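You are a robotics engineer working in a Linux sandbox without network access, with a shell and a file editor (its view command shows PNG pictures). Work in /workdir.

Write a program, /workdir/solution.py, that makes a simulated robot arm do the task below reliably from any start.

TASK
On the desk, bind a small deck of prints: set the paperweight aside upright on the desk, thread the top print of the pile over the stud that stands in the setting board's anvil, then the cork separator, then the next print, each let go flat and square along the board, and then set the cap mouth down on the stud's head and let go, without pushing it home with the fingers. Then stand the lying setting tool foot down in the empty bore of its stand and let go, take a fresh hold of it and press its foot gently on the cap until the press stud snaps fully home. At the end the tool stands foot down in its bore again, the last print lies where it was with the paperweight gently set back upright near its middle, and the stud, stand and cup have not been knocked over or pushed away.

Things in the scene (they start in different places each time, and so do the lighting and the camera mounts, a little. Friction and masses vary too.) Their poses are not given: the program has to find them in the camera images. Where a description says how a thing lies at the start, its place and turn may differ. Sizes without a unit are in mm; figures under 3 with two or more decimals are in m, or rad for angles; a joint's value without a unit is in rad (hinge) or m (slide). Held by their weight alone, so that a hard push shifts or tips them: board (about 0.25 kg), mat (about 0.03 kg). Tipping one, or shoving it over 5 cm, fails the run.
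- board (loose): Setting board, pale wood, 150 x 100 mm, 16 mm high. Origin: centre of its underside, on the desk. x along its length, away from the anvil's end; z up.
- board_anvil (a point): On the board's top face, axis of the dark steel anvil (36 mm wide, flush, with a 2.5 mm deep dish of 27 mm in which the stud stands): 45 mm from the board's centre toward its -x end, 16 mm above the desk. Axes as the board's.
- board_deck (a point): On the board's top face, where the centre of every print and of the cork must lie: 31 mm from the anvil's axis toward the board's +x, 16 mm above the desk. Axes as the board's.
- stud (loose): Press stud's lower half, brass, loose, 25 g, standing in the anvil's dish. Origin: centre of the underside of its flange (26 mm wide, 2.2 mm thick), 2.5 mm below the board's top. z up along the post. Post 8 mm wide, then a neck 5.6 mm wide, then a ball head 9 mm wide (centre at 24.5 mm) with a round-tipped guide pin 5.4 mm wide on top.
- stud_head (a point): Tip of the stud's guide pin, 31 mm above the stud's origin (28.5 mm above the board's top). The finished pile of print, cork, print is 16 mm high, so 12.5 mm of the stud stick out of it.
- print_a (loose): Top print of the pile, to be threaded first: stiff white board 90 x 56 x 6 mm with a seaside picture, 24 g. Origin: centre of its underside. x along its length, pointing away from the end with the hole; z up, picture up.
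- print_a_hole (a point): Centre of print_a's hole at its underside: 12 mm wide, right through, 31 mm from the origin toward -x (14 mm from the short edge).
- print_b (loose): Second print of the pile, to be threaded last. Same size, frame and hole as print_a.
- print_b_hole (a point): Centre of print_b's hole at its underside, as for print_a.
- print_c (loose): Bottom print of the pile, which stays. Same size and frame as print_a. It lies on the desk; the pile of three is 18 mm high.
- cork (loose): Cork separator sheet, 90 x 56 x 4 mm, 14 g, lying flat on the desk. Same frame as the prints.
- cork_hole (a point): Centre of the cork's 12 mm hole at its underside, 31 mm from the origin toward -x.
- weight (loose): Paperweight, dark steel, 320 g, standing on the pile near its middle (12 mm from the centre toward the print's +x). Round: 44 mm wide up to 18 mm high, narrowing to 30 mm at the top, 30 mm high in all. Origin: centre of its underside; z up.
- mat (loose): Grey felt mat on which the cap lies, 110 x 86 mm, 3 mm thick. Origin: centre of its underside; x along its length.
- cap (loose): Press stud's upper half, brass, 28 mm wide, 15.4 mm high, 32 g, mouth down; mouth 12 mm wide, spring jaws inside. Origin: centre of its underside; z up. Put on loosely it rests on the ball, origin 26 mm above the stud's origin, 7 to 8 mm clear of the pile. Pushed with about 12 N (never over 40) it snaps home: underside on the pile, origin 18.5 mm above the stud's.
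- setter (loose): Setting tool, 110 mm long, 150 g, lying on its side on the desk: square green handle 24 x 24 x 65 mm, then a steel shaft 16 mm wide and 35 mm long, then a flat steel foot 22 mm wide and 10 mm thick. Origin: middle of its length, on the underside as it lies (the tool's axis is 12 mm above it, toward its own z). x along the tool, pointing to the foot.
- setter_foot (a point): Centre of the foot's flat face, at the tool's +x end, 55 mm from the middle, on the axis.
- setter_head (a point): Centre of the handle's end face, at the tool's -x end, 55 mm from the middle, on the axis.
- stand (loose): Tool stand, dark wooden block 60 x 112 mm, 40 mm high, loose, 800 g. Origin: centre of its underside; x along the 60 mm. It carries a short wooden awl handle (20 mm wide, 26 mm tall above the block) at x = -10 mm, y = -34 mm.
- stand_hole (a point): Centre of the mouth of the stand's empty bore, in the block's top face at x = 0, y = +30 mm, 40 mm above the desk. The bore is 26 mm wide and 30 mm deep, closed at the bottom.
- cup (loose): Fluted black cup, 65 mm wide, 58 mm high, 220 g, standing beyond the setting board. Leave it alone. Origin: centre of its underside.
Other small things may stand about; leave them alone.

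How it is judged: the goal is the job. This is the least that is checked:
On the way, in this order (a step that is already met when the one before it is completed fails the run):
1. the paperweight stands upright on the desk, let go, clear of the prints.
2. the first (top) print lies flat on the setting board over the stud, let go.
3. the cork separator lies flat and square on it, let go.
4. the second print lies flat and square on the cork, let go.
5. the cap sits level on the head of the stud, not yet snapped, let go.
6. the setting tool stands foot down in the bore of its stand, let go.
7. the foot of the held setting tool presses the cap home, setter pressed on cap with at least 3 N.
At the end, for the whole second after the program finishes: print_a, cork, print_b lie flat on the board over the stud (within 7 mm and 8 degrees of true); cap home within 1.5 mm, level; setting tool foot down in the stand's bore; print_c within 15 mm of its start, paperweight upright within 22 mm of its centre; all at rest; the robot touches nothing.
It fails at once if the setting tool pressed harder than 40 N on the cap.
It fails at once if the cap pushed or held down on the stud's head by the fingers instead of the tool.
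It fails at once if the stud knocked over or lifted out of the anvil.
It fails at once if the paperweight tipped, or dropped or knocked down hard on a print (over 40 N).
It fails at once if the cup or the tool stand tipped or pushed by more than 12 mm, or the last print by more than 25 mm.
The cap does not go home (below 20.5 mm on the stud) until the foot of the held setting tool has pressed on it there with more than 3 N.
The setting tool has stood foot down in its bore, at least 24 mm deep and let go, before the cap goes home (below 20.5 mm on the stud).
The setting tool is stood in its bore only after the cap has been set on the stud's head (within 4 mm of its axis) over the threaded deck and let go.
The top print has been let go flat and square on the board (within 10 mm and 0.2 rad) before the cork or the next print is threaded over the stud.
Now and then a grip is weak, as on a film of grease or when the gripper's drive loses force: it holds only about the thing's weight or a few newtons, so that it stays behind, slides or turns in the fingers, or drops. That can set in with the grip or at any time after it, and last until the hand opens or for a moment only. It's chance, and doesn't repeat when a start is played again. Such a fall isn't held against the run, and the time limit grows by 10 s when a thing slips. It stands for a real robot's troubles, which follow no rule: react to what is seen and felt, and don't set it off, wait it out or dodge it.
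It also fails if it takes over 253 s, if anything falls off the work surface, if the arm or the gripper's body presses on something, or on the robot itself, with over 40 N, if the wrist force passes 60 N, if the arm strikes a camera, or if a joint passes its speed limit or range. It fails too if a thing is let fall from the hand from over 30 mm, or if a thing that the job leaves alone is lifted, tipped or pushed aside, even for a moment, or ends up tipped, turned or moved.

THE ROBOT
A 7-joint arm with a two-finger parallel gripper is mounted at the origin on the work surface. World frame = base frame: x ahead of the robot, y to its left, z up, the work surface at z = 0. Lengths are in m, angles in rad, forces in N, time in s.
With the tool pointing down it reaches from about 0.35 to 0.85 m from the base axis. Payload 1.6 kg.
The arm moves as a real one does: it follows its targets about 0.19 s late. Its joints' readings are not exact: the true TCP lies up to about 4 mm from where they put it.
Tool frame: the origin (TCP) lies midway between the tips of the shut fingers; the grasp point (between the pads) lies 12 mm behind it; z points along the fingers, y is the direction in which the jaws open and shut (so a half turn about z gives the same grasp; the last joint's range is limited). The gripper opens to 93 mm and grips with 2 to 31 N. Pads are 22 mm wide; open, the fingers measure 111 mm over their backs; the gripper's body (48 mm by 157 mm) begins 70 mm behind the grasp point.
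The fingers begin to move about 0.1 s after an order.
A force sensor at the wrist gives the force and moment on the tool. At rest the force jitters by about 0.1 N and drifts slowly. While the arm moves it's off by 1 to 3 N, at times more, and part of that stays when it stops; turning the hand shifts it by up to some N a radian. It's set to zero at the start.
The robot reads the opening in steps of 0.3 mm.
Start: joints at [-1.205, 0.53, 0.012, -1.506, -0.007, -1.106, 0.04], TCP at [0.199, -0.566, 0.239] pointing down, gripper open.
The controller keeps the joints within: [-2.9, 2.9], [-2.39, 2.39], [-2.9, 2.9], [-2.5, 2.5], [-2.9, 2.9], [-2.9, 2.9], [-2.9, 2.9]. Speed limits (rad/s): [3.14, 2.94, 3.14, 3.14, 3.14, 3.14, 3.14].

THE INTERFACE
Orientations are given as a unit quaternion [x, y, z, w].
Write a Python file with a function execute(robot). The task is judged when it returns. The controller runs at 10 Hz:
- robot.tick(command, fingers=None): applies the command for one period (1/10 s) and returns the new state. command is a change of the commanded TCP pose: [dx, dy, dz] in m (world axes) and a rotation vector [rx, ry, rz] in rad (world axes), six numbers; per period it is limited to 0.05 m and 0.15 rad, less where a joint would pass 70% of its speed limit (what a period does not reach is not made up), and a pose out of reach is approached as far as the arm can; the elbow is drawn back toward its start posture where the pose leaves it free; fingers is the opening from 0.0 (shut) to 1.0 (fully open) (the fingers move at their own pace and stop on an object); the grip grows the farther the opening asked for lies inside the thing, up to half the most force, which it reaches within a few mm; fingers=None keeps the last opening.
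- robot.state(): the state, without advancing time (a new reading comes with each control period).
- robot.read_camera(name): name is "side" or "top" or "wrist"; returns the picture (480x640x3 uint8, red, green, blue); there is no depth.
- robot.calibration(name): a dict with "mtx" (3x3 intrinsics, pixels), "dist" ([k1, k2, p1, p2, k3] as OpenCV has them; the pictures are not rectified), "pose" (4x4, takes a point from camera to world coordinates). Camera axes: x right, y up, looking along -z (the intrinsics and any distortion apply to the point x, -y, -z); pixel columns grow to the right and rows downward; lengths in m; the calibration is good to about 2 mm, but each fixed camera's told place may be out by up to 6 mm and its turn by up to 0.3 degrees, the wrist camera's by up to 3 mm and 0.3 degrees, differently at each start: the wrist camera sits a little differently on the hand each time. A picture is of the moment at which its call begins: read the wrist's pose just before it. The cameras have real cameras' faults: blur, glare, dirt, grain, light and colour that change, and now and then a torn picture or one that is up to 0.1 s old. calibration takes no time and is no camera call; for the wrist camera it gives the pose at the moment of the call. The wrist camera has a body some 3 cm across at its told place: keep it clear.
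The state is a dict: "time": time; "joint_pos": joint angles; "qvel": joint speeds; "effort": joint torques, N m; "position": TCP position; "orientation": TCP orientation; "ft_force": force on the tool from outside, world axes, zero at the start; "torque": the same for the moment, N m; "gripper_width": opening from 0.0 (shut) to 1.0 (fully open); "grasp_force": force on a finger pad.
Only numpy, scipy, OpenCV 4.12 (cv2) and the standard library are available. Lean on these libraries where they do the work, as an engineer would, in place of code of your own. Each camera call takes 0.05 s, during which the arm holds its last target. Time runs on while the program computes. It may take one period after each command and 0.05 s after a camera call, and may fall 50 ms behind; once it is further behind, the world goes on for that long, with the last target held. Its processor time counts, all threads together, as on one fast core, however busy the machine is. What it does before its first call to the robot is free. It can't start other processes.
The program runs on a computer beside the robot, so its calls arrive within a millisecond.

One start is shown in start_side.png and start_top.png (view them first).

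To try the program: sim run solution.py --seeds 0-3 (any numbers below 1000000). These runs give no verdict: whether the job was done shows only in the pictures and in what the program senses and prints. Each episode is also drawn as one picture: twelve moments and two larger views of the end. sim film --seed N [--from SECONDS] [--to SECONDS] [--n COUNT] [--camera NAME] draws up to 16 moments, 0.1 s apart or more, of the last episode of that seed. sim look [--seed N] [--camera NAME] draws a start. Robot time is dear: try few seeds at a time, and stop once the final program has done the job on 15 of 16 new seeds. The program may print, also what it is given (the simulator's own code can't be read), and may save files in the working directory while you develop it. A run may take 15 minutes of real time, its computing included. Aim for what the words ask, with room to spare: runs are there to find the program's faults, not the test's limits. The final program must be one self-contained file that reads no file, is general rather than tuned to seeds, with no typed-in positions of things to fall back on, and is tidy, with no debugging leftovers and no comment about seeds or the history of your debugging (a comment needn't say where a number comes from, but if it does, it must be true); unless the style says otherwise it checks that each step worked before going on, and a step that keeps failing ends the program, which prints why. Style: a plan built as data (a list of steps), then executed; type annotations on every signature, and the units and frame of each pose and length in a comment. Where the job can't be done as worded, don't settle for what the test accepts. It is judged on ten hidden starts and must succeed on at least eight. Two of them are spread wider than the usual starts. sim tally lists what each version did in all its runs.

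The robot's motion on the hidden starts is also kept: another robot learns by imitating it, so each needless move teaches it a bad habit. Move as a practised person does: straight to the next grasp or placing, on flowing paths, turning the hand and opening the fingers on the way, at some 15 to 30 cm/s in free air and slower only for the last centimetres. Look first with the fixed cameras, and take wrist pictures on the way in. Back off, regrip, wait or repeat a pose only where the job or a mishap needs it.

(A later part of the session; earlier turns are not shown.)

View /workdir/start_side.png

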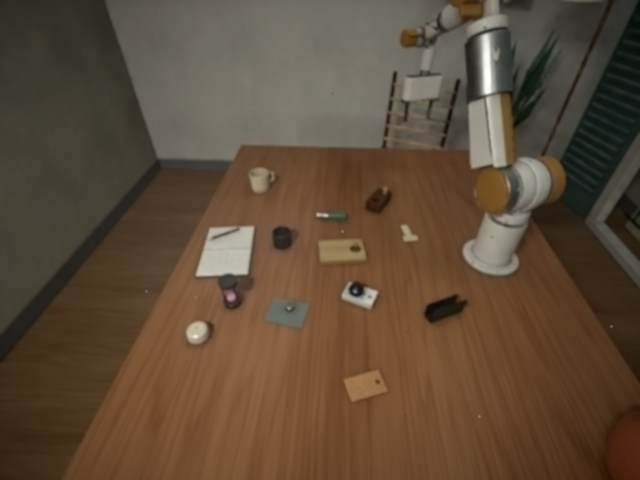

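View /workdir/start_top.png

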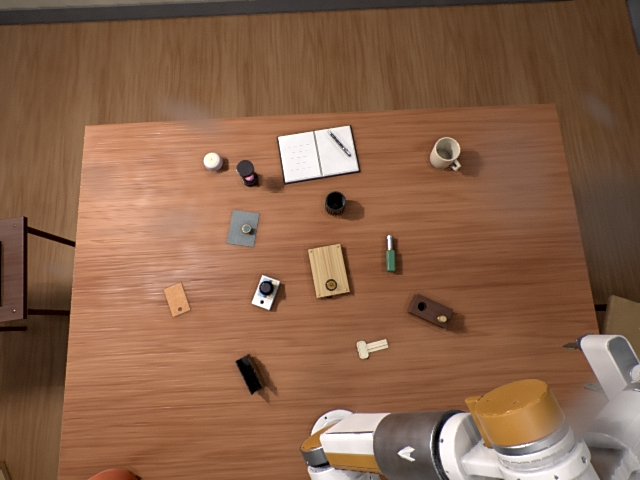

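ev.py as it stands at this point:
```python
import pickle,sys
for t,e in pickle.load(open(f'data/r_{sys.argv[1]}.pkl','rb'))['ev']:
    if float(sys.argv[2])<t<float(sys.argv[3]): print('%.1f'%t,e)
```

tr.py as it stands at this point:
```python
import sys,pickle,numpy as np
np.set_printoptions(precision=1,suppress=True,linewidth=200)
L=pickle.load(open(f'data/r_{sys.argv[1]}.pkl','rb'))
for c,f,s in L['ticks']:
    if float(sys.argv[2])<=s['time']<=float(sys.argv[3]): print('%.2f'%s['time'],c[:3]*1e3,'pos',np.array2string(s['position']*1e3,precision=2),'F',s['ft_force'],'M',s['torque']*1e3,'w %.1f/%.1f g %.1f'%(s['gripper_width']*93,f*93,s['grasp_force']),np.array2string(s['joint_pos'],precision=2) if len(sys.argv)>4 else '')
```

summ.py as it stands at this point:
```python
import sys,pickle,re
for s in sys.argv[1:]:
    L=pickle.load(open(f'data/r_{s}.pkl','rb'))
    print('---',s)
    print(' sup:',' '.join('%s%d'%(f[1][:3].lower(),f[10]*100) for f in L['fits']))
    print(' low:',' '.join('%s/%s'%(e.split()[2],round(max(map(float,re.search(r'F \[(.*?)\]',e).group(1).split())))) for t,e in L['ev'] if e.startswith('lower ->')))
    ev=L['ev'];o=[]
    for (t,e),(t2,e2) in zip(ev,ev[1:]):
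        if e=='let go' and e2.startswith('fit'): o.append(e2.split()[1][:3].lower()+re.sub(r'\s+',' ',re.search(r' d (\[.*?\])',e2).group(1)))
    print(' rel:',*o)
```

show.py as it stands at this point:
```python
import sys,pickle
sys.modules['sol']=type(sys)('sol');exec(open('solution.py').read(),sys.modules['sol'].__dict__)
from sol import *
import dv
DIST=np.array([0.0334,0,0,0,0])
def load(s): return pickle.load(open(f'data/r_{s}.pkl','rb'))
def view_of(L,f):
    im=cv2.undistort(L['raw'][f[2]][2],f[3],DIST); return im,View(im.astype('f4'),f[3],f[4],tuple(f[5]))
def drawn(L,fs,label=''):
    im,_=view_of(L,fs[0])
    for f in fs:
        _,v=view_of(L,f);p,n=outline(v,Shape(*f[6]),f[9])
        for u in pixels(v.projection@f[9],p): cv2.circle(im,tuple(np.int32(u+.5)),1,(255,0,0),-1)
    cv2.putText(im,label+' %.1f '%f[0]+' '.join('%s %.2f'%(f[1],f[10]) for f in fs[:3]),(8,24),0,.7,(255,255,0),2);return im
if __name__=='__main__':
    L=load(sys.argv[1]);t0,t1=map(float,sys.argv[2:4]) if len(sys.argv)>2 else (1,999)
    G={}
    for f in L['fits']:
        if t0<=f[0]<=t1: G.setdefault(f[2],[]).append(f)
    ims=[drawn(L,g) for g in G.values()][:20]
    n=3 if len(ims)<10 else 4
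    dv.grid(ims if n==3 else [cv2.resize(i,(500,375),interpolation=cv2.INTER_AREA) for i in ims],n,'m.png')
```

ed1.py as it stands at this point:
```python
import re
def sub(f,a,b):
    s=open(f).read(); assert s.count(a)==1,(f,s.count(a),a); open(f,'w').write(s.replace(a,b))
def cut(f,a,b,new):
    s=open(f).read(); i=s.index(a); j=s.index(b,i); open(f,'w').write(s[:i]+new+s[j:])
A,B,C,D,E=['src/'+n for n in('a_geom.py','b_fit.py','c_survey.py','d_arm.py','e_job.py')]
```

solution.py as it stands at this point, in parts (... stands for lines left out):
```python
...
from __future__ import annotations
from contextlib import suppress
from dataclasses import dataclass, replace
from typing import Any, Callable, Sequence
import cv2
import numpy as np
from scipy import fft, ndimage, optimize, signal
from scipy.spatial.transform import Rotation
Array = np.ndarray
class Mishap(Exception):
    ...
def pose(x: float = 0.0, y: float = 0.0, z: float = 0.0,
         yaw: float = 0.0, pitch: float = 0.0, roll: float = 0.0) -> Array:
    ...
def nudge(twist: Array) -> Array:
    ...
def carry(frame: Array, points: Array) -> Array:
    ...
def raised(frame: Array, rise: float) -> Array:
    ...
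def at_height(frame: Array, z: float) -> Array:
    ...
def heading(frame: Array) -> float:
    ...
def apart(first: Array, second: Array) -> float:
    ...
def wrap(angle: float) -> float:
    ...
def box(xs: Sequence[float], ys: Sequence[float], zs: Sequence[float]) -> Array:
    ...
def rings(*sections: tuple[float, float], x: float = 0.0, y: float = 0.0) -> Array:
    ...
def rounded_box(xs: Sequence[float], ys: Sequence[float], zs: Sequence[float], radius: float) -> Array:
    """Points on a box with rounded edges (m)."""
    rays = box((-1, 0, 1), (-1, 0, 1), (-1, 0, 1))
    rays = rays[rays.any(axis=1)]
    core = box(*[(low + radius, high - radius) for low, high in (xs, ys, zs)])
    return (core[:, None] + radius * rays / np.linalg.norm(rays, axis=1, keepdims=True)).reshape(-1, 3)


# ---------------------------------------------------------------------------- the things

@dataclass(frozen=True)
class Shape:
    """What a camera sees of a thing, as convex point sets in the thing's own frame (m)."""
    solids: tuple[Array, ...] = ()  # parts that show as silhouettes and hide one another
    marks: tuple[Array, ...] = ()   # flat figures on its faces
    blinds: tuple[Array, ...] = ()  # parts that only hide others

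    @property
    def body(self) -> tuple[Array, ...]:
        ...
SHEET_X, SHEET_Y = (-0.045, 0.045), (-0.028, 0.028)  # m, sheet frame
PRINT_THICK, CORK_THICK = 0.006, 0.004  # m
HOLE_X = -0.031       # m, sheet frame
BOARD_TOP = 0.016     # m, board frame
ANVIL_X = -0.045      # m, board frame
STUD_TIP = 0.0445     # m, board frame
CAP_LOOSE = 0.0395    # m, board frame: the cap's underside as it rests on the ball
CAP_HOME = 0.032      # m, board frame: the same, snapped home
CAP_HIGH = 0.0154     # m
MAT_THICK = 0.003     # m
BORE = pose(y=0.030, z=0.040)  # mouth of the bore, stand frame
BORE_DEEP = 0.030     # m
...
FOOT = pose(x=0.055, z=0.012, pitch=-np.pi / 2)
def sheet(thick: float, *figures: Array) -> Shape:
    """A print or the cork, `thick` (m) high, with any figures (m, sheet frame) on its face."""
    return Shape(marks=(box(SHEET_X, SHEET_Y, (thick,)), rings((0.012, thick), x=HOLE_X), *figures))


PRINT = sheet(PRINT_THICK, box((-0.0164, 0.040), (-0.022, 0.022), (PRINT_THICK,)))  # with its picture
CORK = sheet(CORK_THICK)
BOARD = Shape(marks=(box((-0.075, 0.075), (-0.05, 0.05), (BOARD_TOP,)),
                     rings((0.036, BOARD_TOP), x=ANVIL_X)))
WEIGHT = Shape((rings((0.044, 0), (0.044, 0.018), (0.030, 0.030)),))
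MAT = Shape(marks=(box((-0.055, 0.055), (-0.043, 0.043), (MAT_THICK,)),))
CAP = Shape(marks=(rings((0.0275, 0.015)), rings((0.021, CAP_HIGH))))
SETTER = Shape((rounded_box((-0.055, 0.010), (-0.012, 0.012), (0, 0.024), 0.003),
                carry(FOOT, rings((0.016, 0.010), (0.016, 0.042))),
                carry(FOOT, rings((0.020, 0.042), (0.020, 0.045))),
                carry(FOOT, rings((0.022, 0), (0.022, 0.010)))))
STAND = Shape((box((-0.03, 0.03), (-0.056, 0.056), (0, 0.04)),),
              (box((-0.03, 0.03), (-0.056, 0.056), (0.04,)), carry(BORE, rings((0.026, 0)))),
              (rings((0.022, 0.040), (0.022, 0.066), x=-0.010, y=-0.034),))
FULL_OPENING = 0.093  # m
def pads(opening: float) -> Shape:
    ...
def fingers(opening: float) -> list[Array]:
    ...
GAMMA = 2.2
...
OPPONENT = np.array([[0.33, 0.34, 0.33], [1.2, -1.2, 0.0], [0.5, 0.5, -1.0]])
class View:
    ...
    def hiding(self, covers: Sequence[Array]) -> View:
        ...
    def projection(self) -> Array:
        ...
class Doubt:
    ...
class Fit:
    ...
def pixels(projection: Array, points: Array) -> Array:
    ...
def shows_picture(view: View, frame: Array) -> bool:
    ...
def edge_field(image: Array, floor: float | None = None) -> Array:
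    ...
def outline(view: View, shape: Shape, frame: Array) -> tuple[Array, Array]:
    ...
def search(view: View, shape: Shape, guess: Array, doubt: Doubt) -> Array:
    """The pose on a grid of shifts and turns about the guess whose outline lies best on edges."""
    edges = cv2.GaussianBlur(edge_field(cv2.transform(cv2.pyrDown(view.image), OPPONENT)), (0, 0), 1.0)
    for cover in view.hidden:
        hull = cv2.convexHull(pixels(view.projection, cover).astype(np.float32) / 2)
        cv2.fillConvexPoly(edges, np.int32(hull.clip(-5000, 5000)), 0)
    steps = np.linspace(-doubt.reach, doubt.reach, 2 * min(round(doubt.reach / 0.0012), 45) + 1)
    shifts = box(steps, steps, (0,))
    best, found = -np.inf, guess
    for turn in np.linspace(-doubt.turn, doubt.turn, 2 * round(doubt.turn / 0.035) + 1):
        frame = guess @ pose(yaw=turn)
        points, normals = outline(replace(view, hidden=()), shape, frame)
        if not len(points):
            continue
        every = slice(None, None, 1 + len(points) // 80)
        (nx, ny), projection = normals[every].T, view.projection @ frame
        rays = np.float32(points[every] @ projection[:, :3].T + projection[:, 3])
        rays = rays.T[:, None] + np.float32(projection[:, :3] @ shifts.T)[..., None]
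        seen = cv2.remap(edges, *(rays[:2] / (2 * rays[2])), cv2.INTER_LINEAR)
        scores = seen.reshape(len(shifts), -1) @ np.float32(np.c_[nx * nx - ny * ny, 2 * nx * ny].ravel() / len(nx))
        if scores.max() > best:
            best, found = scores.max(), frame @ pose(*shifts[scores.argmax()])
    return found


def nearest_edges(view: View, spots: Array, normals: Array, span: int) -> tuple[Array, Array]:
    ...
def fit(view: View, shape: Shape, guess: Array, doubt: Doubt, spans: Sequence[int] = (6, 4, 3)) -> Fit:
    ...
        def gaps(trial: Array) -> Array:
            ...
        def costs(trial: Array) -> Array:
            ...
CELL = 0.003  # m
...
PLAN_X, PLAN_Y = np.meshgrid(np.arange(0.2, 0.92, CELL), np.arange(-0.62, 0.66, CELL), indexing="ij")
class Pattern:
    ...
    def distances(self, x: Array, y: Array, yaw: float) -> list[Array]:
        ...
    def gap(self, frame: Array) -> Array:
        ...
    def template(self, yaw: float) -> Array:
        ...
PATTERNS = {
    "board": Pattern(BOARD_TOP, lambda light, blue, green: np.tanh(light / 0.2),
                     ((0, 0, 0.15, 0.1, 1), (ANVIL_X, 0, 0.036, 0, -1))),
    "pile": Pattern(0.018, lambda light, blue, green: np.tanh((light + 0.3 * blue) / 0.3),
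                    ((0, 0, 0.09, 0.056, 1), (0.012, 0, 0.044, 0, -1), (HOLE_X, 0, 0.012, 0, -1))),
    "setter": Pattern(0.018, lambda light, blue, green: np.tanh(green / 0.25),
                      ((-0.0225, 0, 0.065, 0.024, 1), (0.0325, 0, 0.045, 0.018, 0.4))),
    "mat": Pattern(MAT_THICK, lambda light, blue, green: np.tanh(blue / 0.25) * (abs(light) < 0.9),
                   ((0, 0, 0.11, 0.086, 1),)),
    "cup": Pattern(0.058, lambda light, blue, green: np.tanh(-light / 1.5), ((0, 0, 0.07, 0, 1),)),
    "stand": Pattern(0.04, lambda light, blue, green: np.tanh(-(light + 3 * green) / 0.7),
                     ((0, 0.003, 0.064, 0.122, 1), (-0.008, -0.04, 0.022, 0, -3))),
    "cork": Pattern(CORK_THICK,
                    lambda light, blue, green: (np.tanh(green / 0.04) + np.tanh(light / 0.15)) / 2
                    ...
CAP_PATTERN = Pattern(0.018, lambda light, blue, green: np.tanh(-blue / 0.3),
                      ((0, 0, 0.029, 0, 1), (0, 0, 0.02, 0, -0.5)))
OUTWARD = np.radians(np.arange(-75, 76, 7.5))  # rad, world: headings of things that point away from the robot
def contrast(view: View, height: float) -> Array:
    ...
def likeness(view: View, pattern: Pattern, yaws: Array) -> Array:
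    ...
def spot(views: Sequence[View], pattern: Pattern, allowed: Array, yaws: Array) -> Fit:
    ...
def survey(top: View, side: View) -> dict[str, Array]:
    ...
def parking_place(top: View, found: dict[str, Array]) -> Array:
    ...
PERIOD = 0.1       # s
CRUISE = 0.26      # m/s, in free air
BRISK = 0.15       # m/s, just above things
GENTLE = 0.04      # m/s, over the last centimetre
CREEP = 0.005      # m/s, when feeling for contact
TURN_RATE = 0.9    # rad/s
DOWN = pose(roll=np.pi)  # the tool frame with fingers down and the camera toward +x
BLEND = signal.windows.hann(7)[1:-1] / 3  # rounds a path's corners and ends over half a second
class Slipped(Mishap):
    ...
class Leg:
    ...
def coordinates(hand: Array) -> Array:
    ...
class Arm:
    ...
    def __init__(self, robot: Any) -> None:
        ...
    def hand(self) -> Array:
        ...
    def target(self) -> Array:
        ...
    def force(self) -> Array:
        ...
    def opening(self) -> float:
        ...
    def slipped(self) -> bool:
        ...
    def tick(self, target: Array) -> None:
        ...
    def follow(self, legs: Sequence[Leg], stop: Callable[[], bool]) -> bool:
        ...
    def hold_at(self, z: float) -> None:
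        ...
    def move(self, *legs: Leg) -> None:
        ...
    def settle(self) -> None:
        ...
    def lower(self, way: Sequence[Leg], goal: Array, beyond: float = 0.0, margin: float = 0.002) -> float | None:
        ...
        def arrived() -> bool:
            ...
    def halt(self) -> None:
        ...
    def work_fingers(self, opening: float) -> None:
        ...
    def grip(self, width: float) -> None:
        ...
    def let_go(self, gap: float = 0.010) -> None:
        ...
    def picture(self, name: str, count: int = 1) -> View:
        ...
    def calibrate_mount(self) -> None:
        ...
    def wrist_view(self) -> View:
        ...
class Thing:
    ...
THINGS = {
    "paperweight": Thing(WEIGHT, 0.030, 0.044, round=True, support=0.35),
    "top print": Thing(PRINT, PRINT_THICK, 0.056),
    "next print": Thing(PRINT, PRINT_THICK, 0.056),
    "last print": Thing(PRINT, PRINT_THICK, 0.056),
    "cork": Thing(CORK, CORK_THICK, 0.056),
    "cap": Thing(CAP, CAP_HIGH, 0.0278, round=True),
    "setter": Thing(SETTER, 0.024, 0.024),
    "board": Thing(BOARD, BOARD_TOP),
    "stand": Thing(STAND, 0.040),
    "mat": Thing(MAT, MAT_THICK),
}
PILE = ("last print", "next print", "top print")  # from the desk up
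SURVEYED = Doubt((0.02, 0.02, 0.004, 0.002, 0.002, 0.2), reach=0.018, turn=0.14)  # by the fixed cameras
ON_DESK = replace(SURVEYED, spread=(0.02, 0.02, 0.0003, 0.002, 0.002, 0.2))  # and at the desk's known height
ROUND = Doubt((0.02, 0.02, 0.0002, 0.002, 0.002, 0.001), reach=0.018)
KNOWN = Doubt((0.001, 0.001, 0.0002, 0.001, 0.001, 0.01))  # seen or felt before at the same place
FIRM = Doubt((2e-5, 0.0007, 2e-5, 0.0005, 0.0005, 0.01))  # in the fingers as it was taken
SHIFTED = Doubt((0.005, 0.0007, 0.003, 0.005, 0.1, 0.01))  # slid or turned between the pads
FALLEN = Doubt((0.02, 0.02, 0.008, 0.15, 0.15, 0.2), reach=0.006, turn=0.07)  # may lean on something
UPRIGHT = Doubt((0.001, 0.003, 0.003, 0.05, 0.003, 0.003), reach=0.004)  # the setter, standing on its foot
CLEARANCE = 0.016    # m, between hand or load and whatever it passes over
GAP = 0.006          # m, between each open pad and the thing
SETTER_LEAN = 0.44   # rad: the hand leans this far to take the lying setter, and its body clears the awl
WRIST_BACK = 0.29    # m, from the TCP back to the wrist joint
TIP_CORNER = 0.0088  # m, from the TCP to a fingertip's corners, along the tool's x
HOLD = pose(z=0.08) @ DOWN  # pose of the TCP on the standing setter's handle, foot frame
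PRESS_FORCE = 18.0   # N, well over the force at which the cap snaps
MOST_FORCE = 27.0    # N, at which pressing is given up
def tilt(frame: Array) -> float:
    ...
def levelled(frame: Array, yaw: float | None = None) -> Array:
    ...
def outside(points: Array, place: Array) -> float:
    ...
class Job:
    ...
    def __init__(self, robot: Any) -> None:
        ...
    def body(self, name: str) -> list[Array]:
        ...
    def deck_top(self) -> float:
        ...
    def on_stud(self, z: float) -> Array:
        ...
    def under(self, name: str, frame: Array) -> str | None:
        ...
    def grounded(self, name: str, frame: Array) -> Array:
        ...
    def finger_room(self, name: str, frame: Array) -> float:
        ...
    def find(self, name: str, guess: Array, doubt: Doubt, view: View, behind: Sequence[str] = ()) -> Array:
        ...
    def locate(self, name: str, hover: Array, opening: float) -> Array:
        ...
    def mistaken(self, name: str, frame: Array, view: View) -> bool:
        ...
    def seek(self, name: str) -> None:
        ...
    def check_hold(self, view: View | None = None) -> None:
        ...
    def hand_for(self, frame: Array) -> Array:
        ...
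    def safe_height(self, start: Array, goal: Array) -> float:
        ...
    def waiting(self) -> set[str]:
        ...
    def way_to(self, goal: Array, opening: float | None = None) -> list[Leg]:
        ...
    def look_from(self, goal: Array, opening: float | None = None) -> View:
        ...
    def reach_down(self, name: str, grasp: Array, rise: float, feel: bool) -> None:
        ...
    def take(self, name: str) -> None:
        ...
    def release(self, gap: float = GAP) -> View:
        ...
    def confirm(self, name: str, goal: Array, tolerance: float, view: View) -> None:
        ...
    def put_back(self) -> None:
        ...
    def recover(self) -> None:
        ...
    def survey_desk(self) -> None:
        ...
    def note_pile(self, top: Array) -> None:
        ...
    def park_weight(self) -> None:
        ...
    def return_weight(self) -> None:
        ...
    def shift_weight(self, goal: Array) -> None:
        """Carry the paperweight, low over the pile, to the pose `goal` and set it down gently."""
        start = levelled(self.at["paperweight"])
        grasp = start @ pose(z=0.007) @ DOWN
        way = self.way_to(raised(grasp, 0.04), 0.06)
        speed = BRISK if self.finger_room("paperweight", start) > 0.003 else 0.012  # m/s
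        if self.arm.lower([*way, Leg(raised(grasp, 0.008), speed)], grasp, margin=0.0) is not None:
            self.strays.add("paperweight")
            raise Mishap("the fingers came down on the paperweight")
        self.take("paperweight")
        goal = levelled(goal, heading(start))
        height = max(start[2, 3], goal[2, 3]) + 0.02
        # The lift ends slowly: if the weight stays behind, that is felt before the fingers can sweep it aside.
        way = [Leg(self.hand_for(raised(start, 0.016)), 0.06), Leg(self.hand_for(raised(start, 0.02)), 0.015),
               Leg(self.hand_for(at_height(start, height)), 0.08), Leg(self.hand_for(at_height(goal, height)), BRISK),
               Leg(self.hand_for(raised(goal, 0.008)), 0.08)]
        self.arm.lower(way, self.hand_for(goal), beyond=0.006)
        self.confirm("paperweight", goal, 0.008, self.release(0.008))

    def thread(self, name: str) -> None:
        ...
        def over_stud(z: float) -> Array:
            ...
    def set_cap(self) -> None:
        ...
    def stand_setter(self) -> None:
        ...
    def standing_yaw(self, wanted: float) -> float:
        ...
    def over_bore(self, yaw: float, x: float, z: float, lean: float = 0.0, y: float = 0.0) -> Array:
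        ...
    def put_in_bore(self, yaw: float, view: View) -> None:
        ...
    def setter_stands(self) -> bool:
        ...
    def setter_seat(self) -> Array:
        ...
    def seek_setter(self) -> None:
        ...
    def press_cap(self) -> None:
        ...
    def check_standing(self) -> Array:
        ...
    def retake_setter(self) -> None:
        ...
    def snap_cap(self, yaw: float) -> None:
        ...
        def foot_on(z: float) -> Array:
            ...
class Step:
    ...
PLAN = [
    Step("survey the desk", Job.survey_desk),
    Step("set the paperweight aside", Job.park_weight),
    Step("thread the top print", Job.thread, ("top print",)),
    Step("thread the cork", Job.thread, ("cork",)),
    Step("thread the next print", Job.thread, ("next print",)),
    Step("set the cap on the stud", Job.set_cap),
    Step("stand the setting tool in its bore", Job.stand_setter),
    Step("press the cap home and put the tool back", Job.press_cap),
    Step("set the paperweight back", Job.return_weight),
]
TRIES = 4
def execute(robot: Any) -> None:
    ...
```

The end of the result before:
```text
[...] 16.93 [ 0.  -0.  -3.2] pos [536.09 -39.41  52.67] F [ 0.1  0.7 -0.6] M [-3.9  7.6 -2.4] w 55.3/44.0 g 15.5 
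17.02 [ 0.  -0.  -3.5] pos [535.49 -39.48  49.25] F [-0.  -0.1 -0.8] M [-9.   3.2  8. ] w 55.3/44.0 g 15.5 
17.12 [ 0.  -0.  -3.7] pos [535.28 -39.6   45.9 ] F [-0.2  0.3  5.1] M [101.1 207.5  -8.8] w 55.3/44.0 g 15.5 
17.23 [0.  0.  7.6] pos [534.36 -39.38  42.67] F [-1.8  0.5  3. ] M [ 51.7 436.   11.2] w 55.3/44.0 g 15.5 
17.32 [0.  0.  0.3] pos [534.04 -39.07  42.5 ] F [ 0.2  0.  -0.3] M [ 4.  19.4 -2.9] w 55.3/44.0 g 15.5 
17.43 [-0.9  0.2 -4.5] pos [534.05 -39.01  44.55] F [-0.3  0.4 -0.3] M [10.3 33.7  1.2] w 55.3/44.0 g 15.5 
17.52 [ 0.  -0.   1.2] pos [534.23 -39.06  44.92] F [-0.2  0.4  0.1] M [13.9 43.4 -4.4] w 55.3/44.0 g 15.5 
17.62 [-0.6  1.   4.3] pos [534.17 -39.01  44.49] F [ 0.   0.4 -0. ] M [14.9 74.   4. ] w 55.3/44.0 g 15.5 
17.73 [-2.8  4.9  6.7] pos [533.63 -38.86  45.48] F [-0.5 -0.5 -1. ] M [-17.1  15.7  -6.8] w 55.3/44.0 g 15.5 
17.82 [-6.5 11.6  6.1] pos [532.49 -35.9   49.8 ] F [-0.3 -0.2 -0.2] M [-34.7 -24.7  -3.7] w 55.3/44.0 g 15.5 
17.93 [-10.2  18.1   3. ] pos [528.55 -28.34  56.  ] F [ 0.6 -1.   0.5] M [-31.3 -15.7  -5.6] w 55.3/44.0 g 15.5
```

```bash
cd /workdir; python3 ev.py 102 0 9; python3 tr.py 102 7 10.3; python3 summ.py 102;python3 show.py 102 1 34
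```

View /workdir/pics/part_3_102.png

View /workdir/m.png

```text
5.9 fit PRINT   sup 0.90 at [381.4 247.   13.7] d [-5.4 -5.3  1.7] rot [-0.  -0.  -4.6]
5.9 fit WEIGHT  sup 0.83 at [393.3 247.7  19.6] d [-0.   0.  -0.1] rot [-0.1  0.   0. ]
7.1 lower -> None  F [ 0.6 -0.1  0.1 -0.2  0.3] off [ 0.   0.1 -0.4]
7.4 grip 42.7 mm 15.5 N z 26.6
7.03 [ 0.   0.  -0.5] pos [393.28 247.79  27.  ] F [-0.1  0.2 -0.2] M [ 1.8 -7.7  0.7] w 60.1/60.0 g 0.0 
7.12 [0.  0.  1.7] pos [393.34 247.78  26.19] F [0.1 0.2 0.3] M [ 8.9 -2.1  5.2] w 60.1/60.0 g 0.0 
7.22 [0. 0. 0.] pos [393.49 247.86  26.22] F [0.1 0.2 0.3] M [ 5.1 -6.6  3.1] w 60.1/32.0 g 0.0 
7.33 [0. 0. 0.] pos [393.47 247.81  26.55] F [ 0.8  0.7 -1.9] M [ 61.6 -65.6 -33.2] w 43.0/32.0 g 15.7 
7.42 [0. 0. 0.] pos [393.14 247.65  26.65] F [ 0.2  0.5 -2.9] M [ 8.   1.3 -0.9] w 42.7/32.0 g 15.5 
7.53 [-0.  -0.   0.5] pos [393.11 247.61  26.67] F [ 0.4  0.3 -2.9] M [11.7 -6.6 -5.6] w 42.7/32.0 g 15.5 
7.62 [-0. -0.  2.] pos [393.12 247.57  26.88] F [ 0.4  0.2 -2.8] M [ 13.9 -12.    5.7] w 42.7/32.0 g 15.5 
7.72 [-0.  -0.   3.9] pos [392.82 247.36  27.51] F [-0.   0.3 -3.4] M [5.7 0.6 0.4] w 42.7/32.0 g 15.5 
7.83 [-0.  -0.   4.8] pos [392.69 247.27  29.93] F [ 0.1 -0.  -3.3] M [1.  0.2 1.4] w 42.7/32.0 g 15.5 
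7.92 [-0. -0.  4.] pos [392.96 247.45  34.16] F [ 0.1  0.3 -3.6] M [-0.9 -5.7 -0.8] w 42.7/32.0 g 15.5 
8.03 [0.  0.8 2.5] pos [393.29 247.71  38.73] F [-0.   0.  -3.1] M [-1.3 -3.5  0.4] w 42.7/32.0 g 15.5 
8.12 [0.2 3.7 1.4] pos [393.43 248.26  42.3 ] F [ 0.  -0.2 -3. ] M [-8.  -3.3  1.3] w 42.7/32.0 g 15.5 
8.22 [0.4 8.3 0.7] pos [393.42 250.31  44.48] F [ 0.3 -0.1 -3.2] M [-40.2  -1.5   3.9] w 42.7/32.0 g 15.5 
8.32 [ 0.5 12.5  0.3] pos [393.7  255.67  45.96] F [ 0.5 -0.4 -2.5] M [-44.3  -3.7  -9.3] w 42.7/32.0 g 15.5 
8.43 [ 0.6 14.6  0. ] pos [394.26 265.09  46.76] F [ 0.2 -0.  -2.9] M [-39.   -0.1   0.8] w 42.7/32.0 g 15.5 
8.53 [ 0.6 15.   0. ] pos [394.74 277.57  46.74] F [-0.9 -0.5 -3.2] M [-20.2 -15.2  -7. ] w 42.7/32.0 g 15.5 
8.62 [ 0.6 15.   0. ] pos [395.16 291.59  46.49] F [-0.1  0.1 -3.1] M [-8.8 -2.6 -0.4] w 42.7/32.0 g 15.5 
8.72 [ 0.6 14.6 -0.2] pos [395.67 306.15  46.35] F [-0.3  0.1 -3. ] M [ 2.  20.7  3.7] w 42.1/32.0 g 15.5 
8.82 [ 0.5 12.6 -1.3] pos [396.33 320.68  46.27] F [ 0.   0.7 -3.3] M [ 11.2 -12.    3.3] w 42.1/32.0 g 15.5 
8.93 [ 0.4  8.5 -3.5] pos [397.05 334.31  45.68] F [ 0.3  0.2 -2.1] M [30.5 -7.6 -0.7] w 42.1/32.0 g 15.5 
9.03 [ 0.2  3.9 -5.9] pos [397.53 345.29  43.59] F [-0.1  0.4 -2.2] M [49.1 10.1 -6.7] w 42.1/32.0 g 15.5 
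9.12 [ 0.   0.9 -7.3] pos [397.52 352.1   39.4 ] F [-0.1  0.2 -2.4] M [ 40.    6.1 -11.9] w 42.1/32.0 g 15.5 
9.22 [ 0.   0.  -7.1] pos [397.5  355.31  33.32] F [-0.6 -0.2 -3.3] M [32.8  0.1  0.3] w 42.1/32.0 g 15.5 
9.32 [ 0.   0.  -5.6] pos [397.49 356.4   26.51] F [-0.2  0.5 -2.4] M [ 7.6 -1.7  7.8] w 42.1/32.0 g 15.5 
9.43 [ 0.   0.  -3.5] pos [397.55 356.82  20.28] F [ 0.4  0.5 -3.2] M [-1.4  0.5 -6.6] w 42.1/32.0 g 15.5 
9.53 [ 0.   0.  -1.8] pos [397.67 357.09  15.99] F [-4.4 -1.5 28.7] M [-298.3  892.1   -7.5] w 42.1/32.0 g 15.9 
9.62 [0.  0.  6.3] pos [398.3  357.31  15.38] F [-5.9 -2.5 26. ] M [-580.1 1107.7    3.2] w 42.1/32.0 g 15.8 
9.72 [0.  0.  0.3] pos [398.58 357.55  15.66] F [-0.6 -0.9  3.7] M [-262.7  150.3    4.6] w 42.1/32.0 g 15.5 
9.82 [0.  0.  0.3] pos [398.39 357.91  15.83] F [ 0.2  0.5 -2.7] M [ 15.4 -24.8  12.5] w 42.1/32.0 g 15.5 
9.93 [0. 0. 0.] pos [397.71 357.76  16.16] F [-0.3  0.4 -3.2] M [ 6.1 -0.1  7.4] w 42.1/58.1 g 15.5 
10.03 [0. 0. 0.] pos [397.87 357.75  16.92] F [-0.4  0.4  0. ] M [-2.8  2.3  5.9] w 54.9/58.1 g 0.0 
10.12 [0. 0. 0.] pos [398.   357.9   17.42] F [-0.1  0.5 -0.3] M [-2.7 -0.2  2.7] w 57.8/58.1 g 0.0 
10.22 [0. 0. 0.] pos [397.9  357.96  17.52] F [-0.   0.4 -0.2] M [ 8.3 -1.1  2.1] w 58.1/58.1 g 0.0 
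--- 102
 sup: oth76 pri90 wei83 wei74 pri98 pri62 pri75 boa85 pri100 pri100 pri100 pri98 pri71 pri76 boa89 pri95 cor91 cor72 cor61 boa100 cor81 pri98 pri68 pri72 boa100 pri95 mat96 cap84 cap84 cap82 boa92 cap66 set78 set75 set77 sta68 set72 set55 set34 set76 boa98 set33 set92 set27 set81 sta83 set69 wei71 pri99
 low: None/1 7.27/29 None/0 25.51/5 -0.4/12 None/0 -0.53/6 1.29/8 -0.05/7 None/0 -0.96/8 0.76/6 None/2 0.95/9 0.76/4 0.84/3 0.03/5 None/0 -0.72/9
 rel: wei[-1.3 -0. -0.3] pri[-0.6 -0.9 12.3] pri[-0.3 -0.2 -0.2] cor[-0.5 -0. -0.4] pri[-0.3 -0.1 0.1] cap[-0.8 -0.4 0. ] set[-0.9 0.7 0.6] set[-3.3 0.7 0.5] wei[-0.4 -0.8 -0.3]
```

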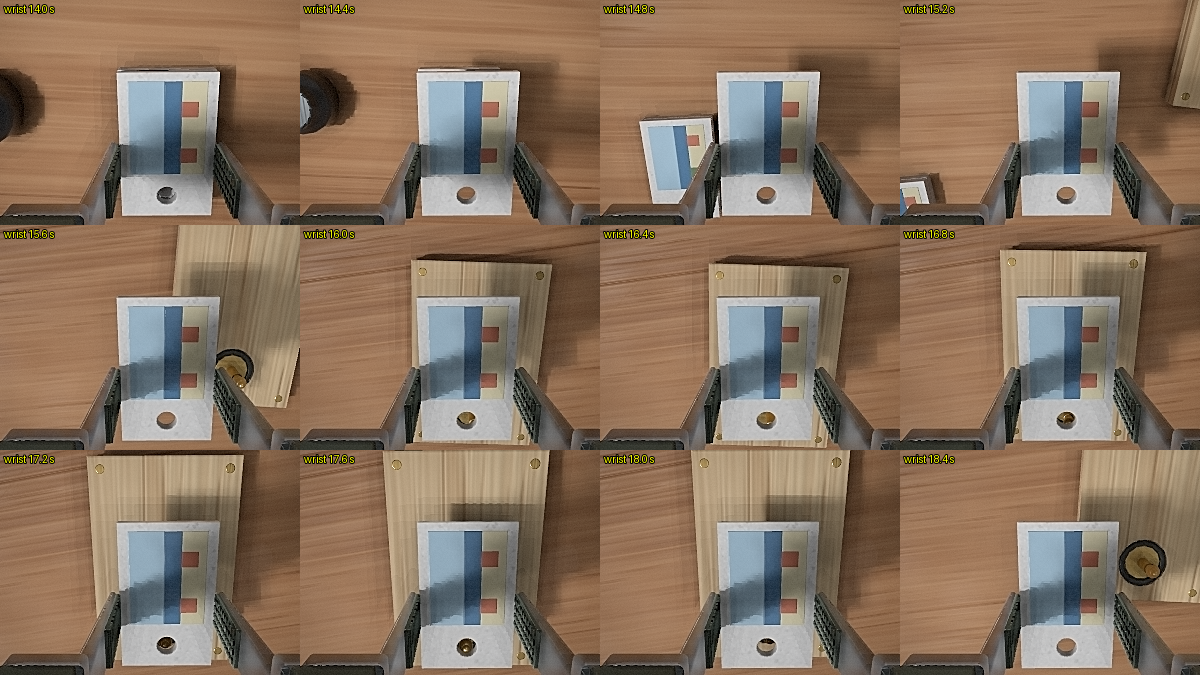

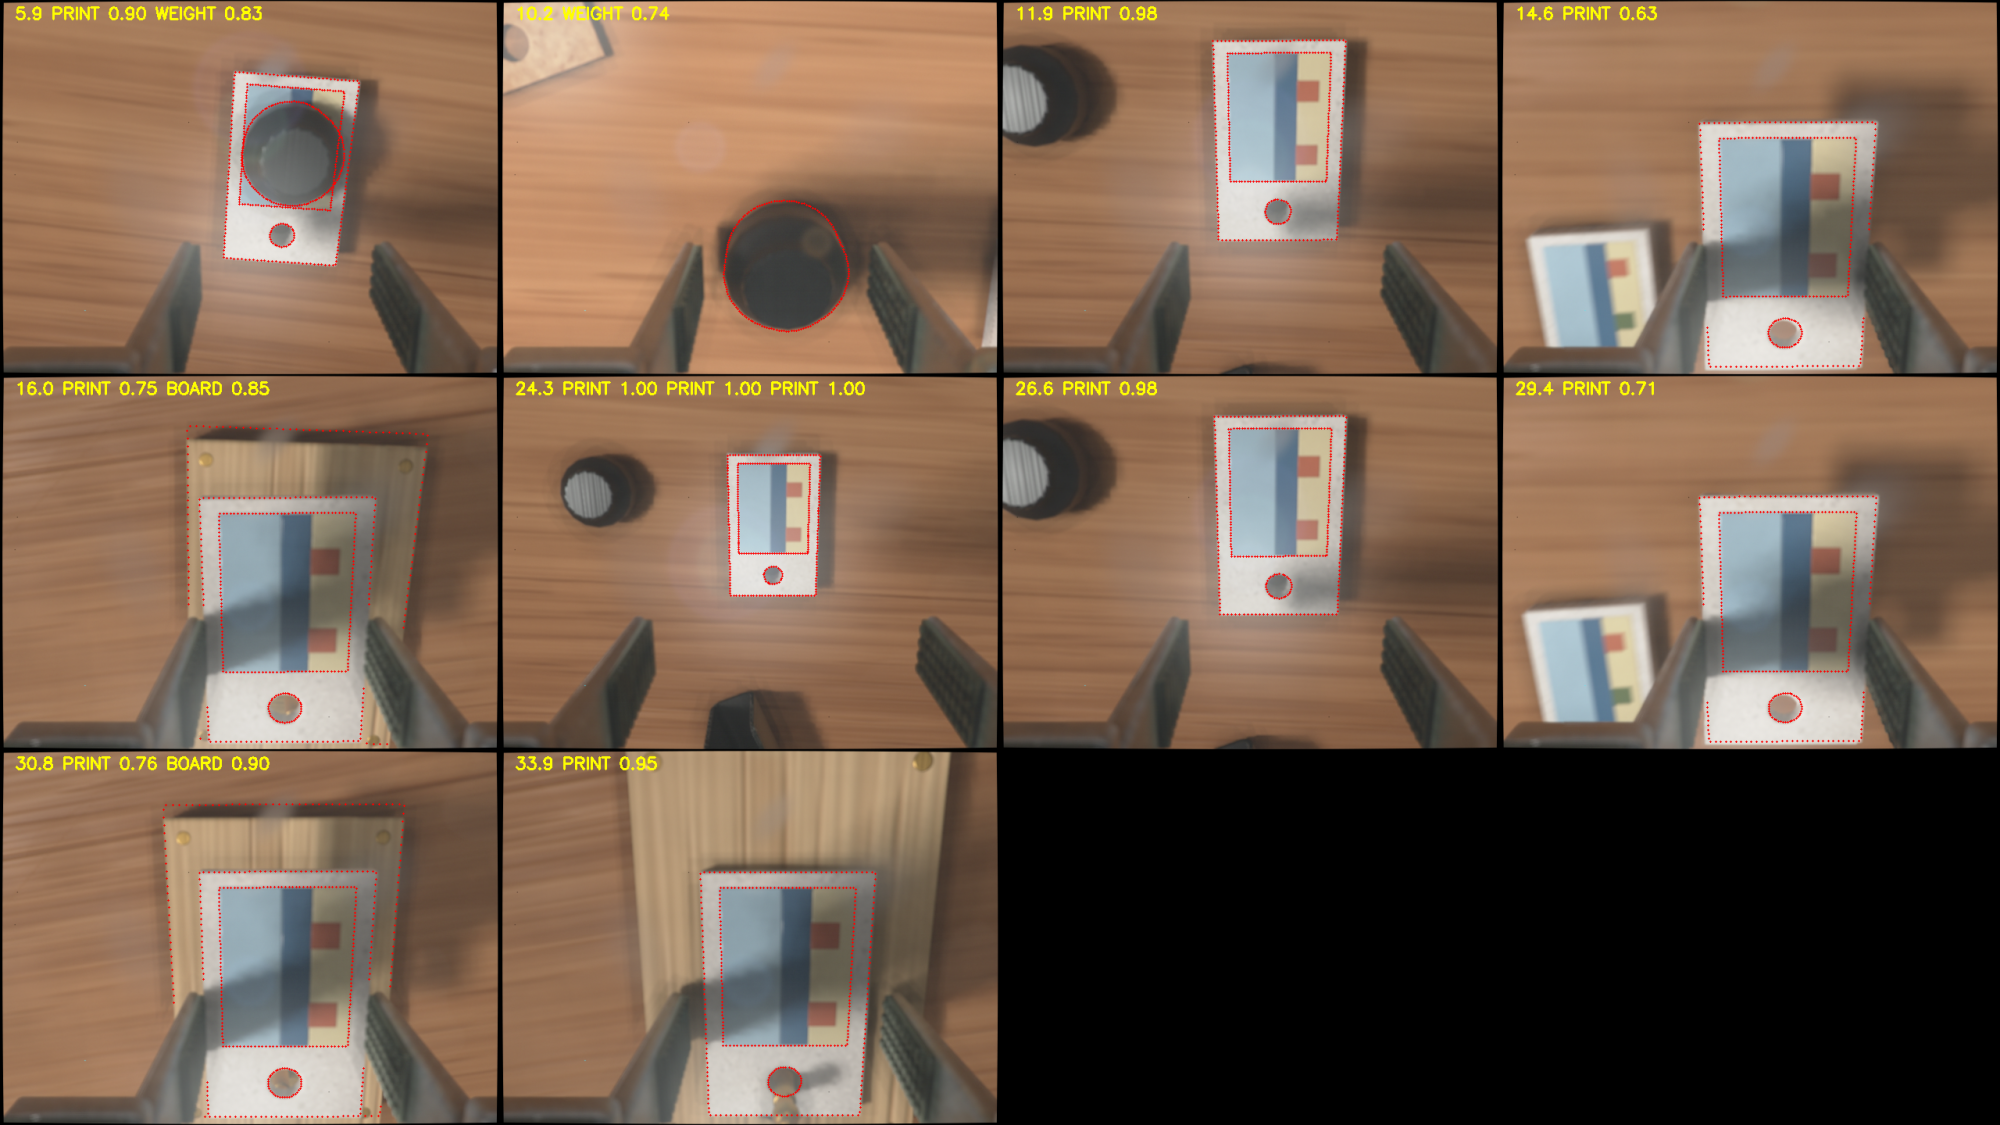

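```bash
cd /workdir; cat > t14.py <<'EOF'
from show import *
ims=[]
for s in (102,13,16,15,14,11):
    L=load(s);F=[f for f in L['fits'] if f[1]=='BOARD'];f=F[-3]
    im,v=view_of(L,f);H=v.projection@f[9]@np.array([[2e-4,0,-.08],[0,-2e-4,.055],[0,0,.016],[0,0,1]])
    p=cv2.warpPerspective(im,H,(800,550),flags=cv2.WARP_INVERSE_MAP|1)
    for x in(-.066,.066):
        for y in(-.041,.041): cv2.circle(p,(int((x+.08)/2e-4),int((.055-y)/2e-4)),15,(255,0,0),1)
    ims.append(p);print(s,[tuple((g[9][:2,3]*1e3).round(1)) for g in F])
dv.grid(ims,2,'m.png')
EOF
python3 t14.py | sed 's/np.float64//g'
```

View /workdir/m.png

```text
102 [((556.4), (-42.6)), ((556.5), (-42.6)), ((556.5), (-42.6)), ((556.5), (-42.6)), ((556.4), (-42.8)), ((553.7), (-42.5))]
13 [((655.1), (-79.4)), ((655.2), (-79.4)), ((655.3), (-79.5)), ((655.7), (-79.7)), ((655.7), (-79.8))]
16 [((494.0), (33.0)), ((494.0), (33.2)), ((494.0), (33.0)), ((494.6), (32.9)), ((493.9), (32.5)), ((493.9), (32.5))]
15 [((654.8), (14.8)), ((654.7), (14.6)), ((654.8), (14.7)), ((655.1), (14.4)), ((655.2), (14.4)), ((654.6), (14.4))]
14 [((637.3), (-94.8)), ((637.3), (-94.8)), ((637.3), (-94.8)), ((637.9), (-94.8)), ((637.6), (-94.9)), ((637.7), (-94.9))]
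11 [((561.8), (-0.6)), ((561.9), (-0.5)), ((561.9), (-0.5)), ((562.2), (-0.8)), ((561.2), (-0.7)), ((561.3), (-0.5))]
```

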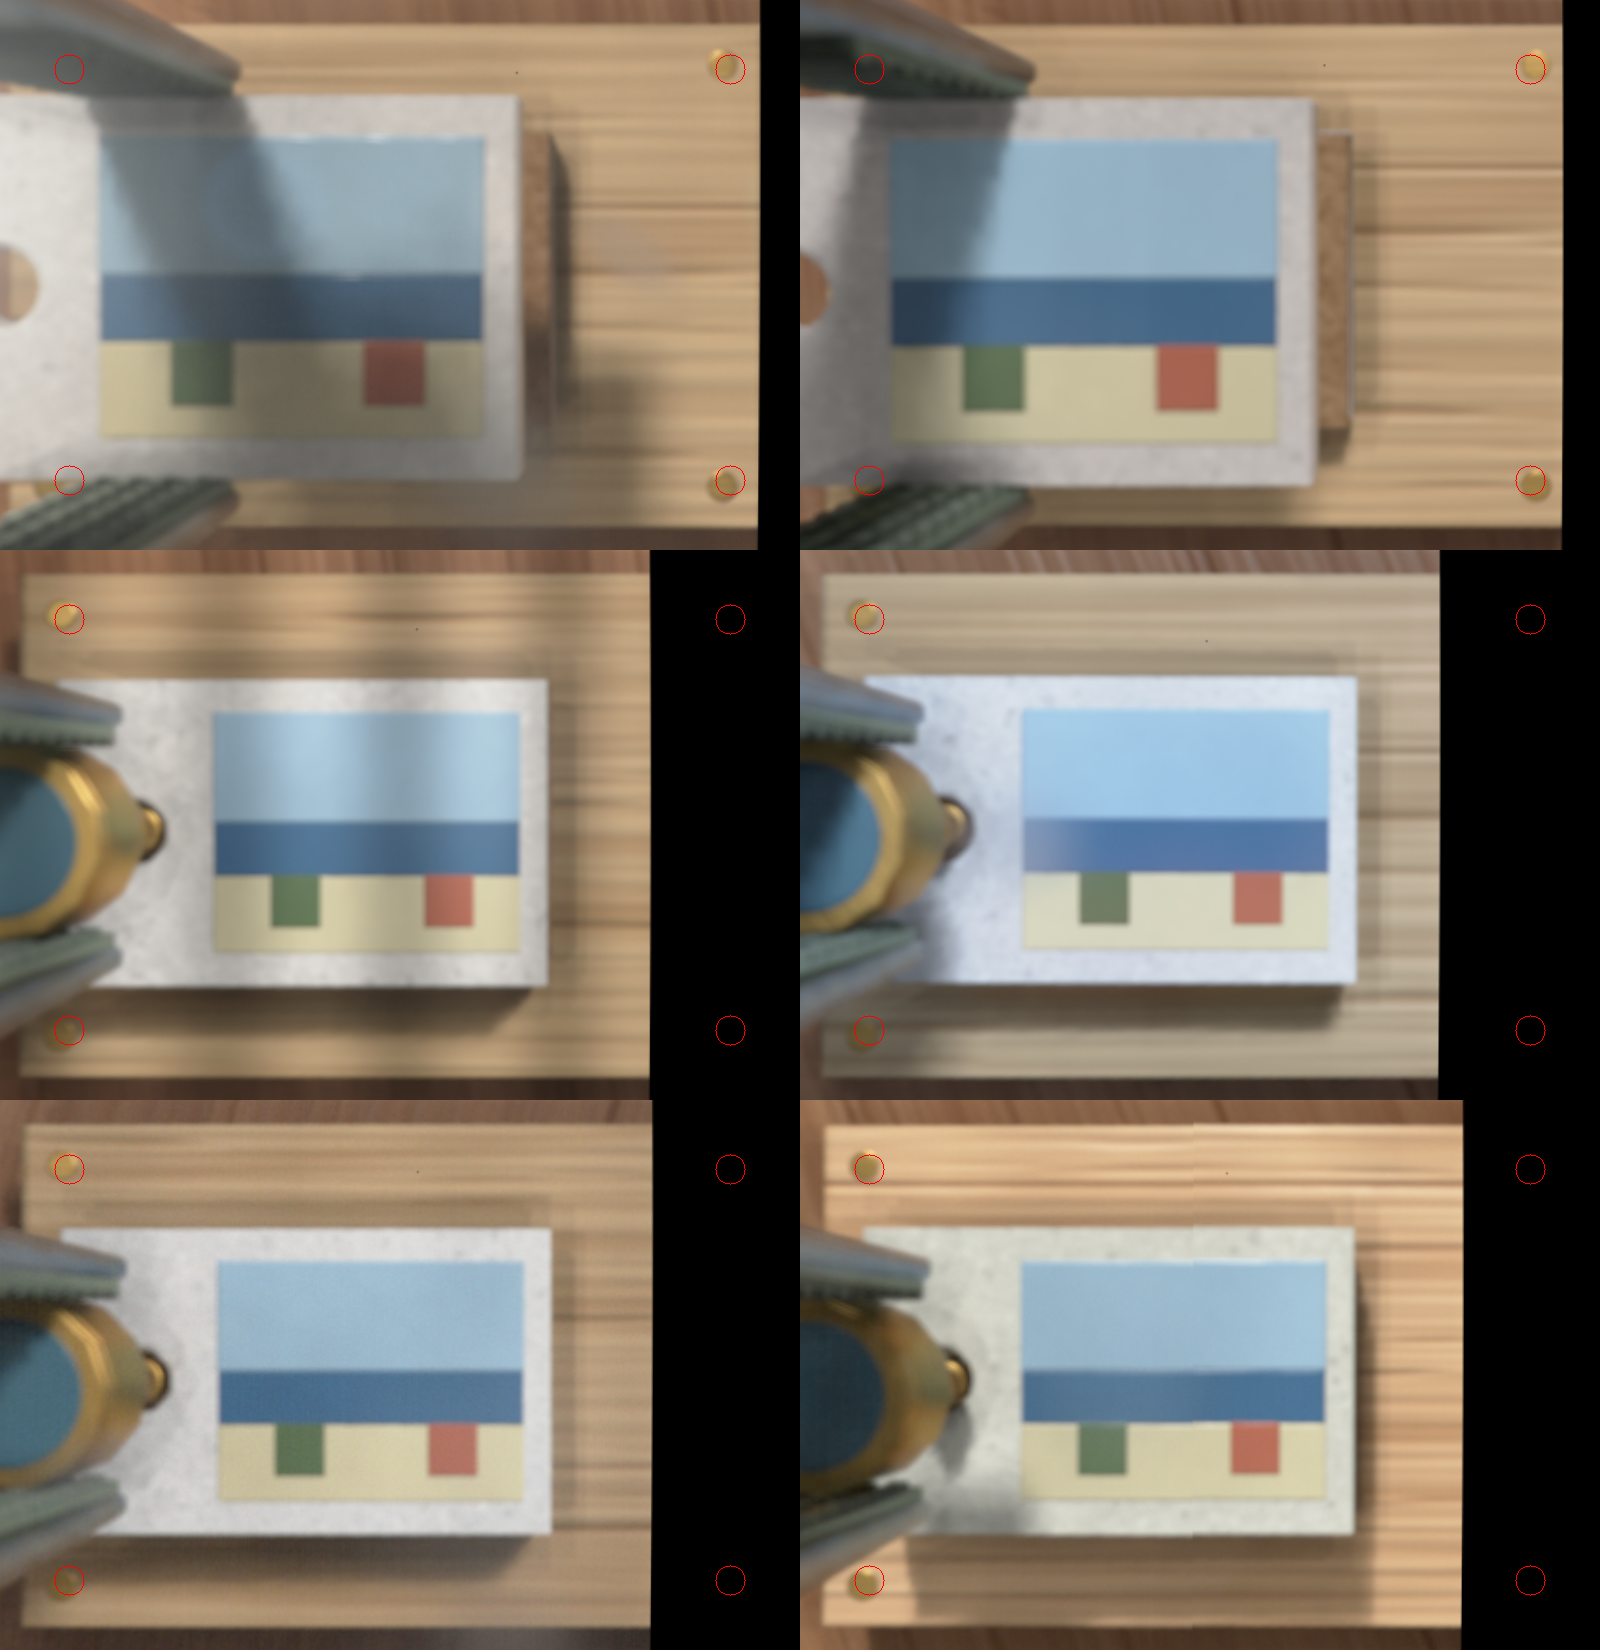

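```bash
cd /workdir; cat > ed7.py <<'EOF'
from ed1 import *
sub(A,'''only hide others
''','''only hide others
    pale: bool = False              # whether its first mark is lighter than what is around it
''')
sub(A,'''                     rings((0.036, BOARD_TOP), x=ANVIL_X)))''','''                     rings((0.036, BOARD_TOP), x=ANVIL_X),
                     *(rings((0.006, BOARD_TOP), x=x, y=y) for x in (-0.067, 0.067) for y in (-0.042, 0.042))),
              pale=True)  # its top face, the anvil and the corner screws''')
sub(B,'''    edges = cv2.GaussianBlur(edge_field(cv2.transform(cv2.pyrDown(view.image), OPPONENT)), (0, 0), 1.0)
''','''    image = cv2.transform(cv2.pyrDown(view.image), OPPONENT)
    # Which way the picture darkens tells the edge of a pale thing from the outer edge of its shadow.
    darkening = [-np.tanh(cv2.Sobel(image[..., 0], cv2.CV_32F, *order, scale=1 / 32)) for order in ((1, 0), (0, 1))]
    edges = cv2.GaussianBlur(np.dstack([edge_field(image), *darkening]), (0, 0), 1.0)
    if shape.pale:
        shape = replace(shape, marks=shape.marks[:1])
''')
sub(B,'''        scores = seen.reshape(len(shifts), -1) @ np.float32(np.c_[nx * nx - ny * ny, 2 * nx * ny].ravel() / len(nx))
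''','''        wanted = np.c_[nx * nx - ny * ny, 2 * nx * ny, shape.pale * nx, shape.pale * ny]
        scores = seen.reshape(len(shifts), -1) @ np.float32(wanted.ravel() / len(nx))
''')
sub(E,'''               Leg(self.hand_for(raised(goal, 0.008)), 0.08)]
''','''               Leg(self.hand_for(raised(goal, 0.012)), 0.08), Leg(self.hand_for(raised(goal, 0.002)), 0.022)]
''')
EOF
python3 ed7.py; cat src/*.py > solution.py; cat > t15.py <<'EOF'
from show import *
import time
for s in (102,3,4,5,6,7,8,9,10,11,12,13,14,15,16):
    L=load(s);F=[f for f in L['fits'] if f[1]=='BOARD'];o=[];cur=None
    for f in F:
        _,v=view_of(L,f)
        g=f[7] if cur is None else at_height(cur,f[7][2,3])
        t=time.time();r=fit(v,BOARD,g,Doubt(*f[8]));t=time.time()-t;cur=r.pose
        d=(np.linalg.inv(F[-1][9])@r.pose)[:2,3]*1e3;d0=(np.linalg.inv(F[-1][9])@f[9])[:2,3]*1e3
        o.append('%d %4.1f>%4.1f,%4.1f'%(r.support*100,d0[0],*d))
    print('%3d'%s,' | '.join(o))
EOF
python3 t15.py
```

```text
102 90  2.7>-2.9, 0.3 | 91  2.8>-2.8, 0.3 | 98  2.8> 0.1, 0.3 | 98  2.8> 0.1, 0.3 | 96  2.7> 0.0, 0.1 | 90 -0.0> 0.0,-0.0
  3 93  0.2> 0.2, 0.2 | 92  0.5> 0.5, 0.2 | 91  0.5> 0.4, 0.2 | 95  0.5> 0.3, 0.1 | 97  0.0>-0.0, 0.0
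  4 83  0.3> 0.2, 0.5 | 89  0.3> 0.6, 0.5 | 80  0.3> 0.7, 0.6 | 95  0.6> 0.6, 0.3 | 97 -0.0> 0.0,-0.0
  5 90  0.1>-0.0, 0.4 | 95  0.1>-0.1, 0.4 | 86  0.2> 0.5, 0.3 | 91  0.5> 0.5, 0.3 | 98  0.0> 0.0, 0.0
  6 87  0.0> 0.1, 0.2 | 84  0.0> 0.5, 0.3 | 91  0.0> 0.6, 0.2 | 96  0.3> 0.3, 0.0 | 93  0.0> 0.0,-0.0
  7 86  0.3> 0.2, 0.1 | 86  0.3> 0.6, 0.2 | 89  0.3> 0.5, 0.1 | 94  0.5> 0.5, 0.1 | 92  0.0>-0.0,-0.0
  8 94  0.1> 0.2, 0.1 | 92  0.1> 0.3, 0.2 | 91  0.1> 0.3, 0.1 | 94  0.5> 0.2, 0.1 | 94  0.0>-0.0,-0.0
  9 93  1.4> 1.4, 9.8 | 91  0.6> 0.7, 5.6 | 91  0.1> 0.2, 0.9 | 93  0.1> 0.3, 0.8 | 93  0.1> 0.3, 0.8 | 89  0.8> 0.2, 0.6 | 94 -0.0>-0.0,-0.0
 10 78  0.0> 0.0, 0.3 | 84  0.0> 0.3, 0.2 | 85  0.0> 0.5, 0.2 | 87 -0.3>-0.3, 0.3 | 91  0.0>-0.0,-0.0
 11 91  0.6> 0.5, 0.1 | 90  0.6> 0.6, 0.3 | 88  0.6> 0.6, 0.2 | 93  0.9> 0.8, 0.1 | 93 -0.0> 0.0,-0.2 | 94  0.0> 0.0,-0.0
 12 90 -0.3>-0.4, 0.6 | 94 -0.3>-0.3, 0.7 | 97 -0.3>-0.1, 0.6 | 96 -0.3>-0.1, 0.5 | 81  0.1>-0.1, 0.4 | 88  0.0>-0.0,-0.0
 13 93 -0.6>-0.6, 0.3 | 82 -0.6>-0.0, 0.3 | 90 -0.5>-0.2, 0.2 | 92 -0.1>-0.1, 0.2 | 92  0.0>-0.0,-0.0
 14 89 -0.3>-0.3, 0.2 | 76 -0.3> 0.1, 0.2 | 77 -0.3> 0.1, 0.1 | 86  0.2> 0.0,-0.0 | 90 -0.0>-0.0,-0.0 | 88  0.0> 0.0,-0.0
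 15 86  0.1> 0.1, 0.5 | 89  0.1> 0.4, 0.3 | 87  0.1> 0.4, 0.4 | 91  0.4> 0.0, 0.2 | 93  0.5> 0.1, 0.2 | 90 -0.0>-0.1,-0.0
 16 84  0.0> 0.1, 0.5 | 83 -0.0> 0.2, 0.6 | 81 -0.0> 0.3, 0.5 | 85  0.7> 0.6, 0.4 | 93 -0.0>-0.0,-0.0 | 95 -0.0>-0.0,-0.0
```

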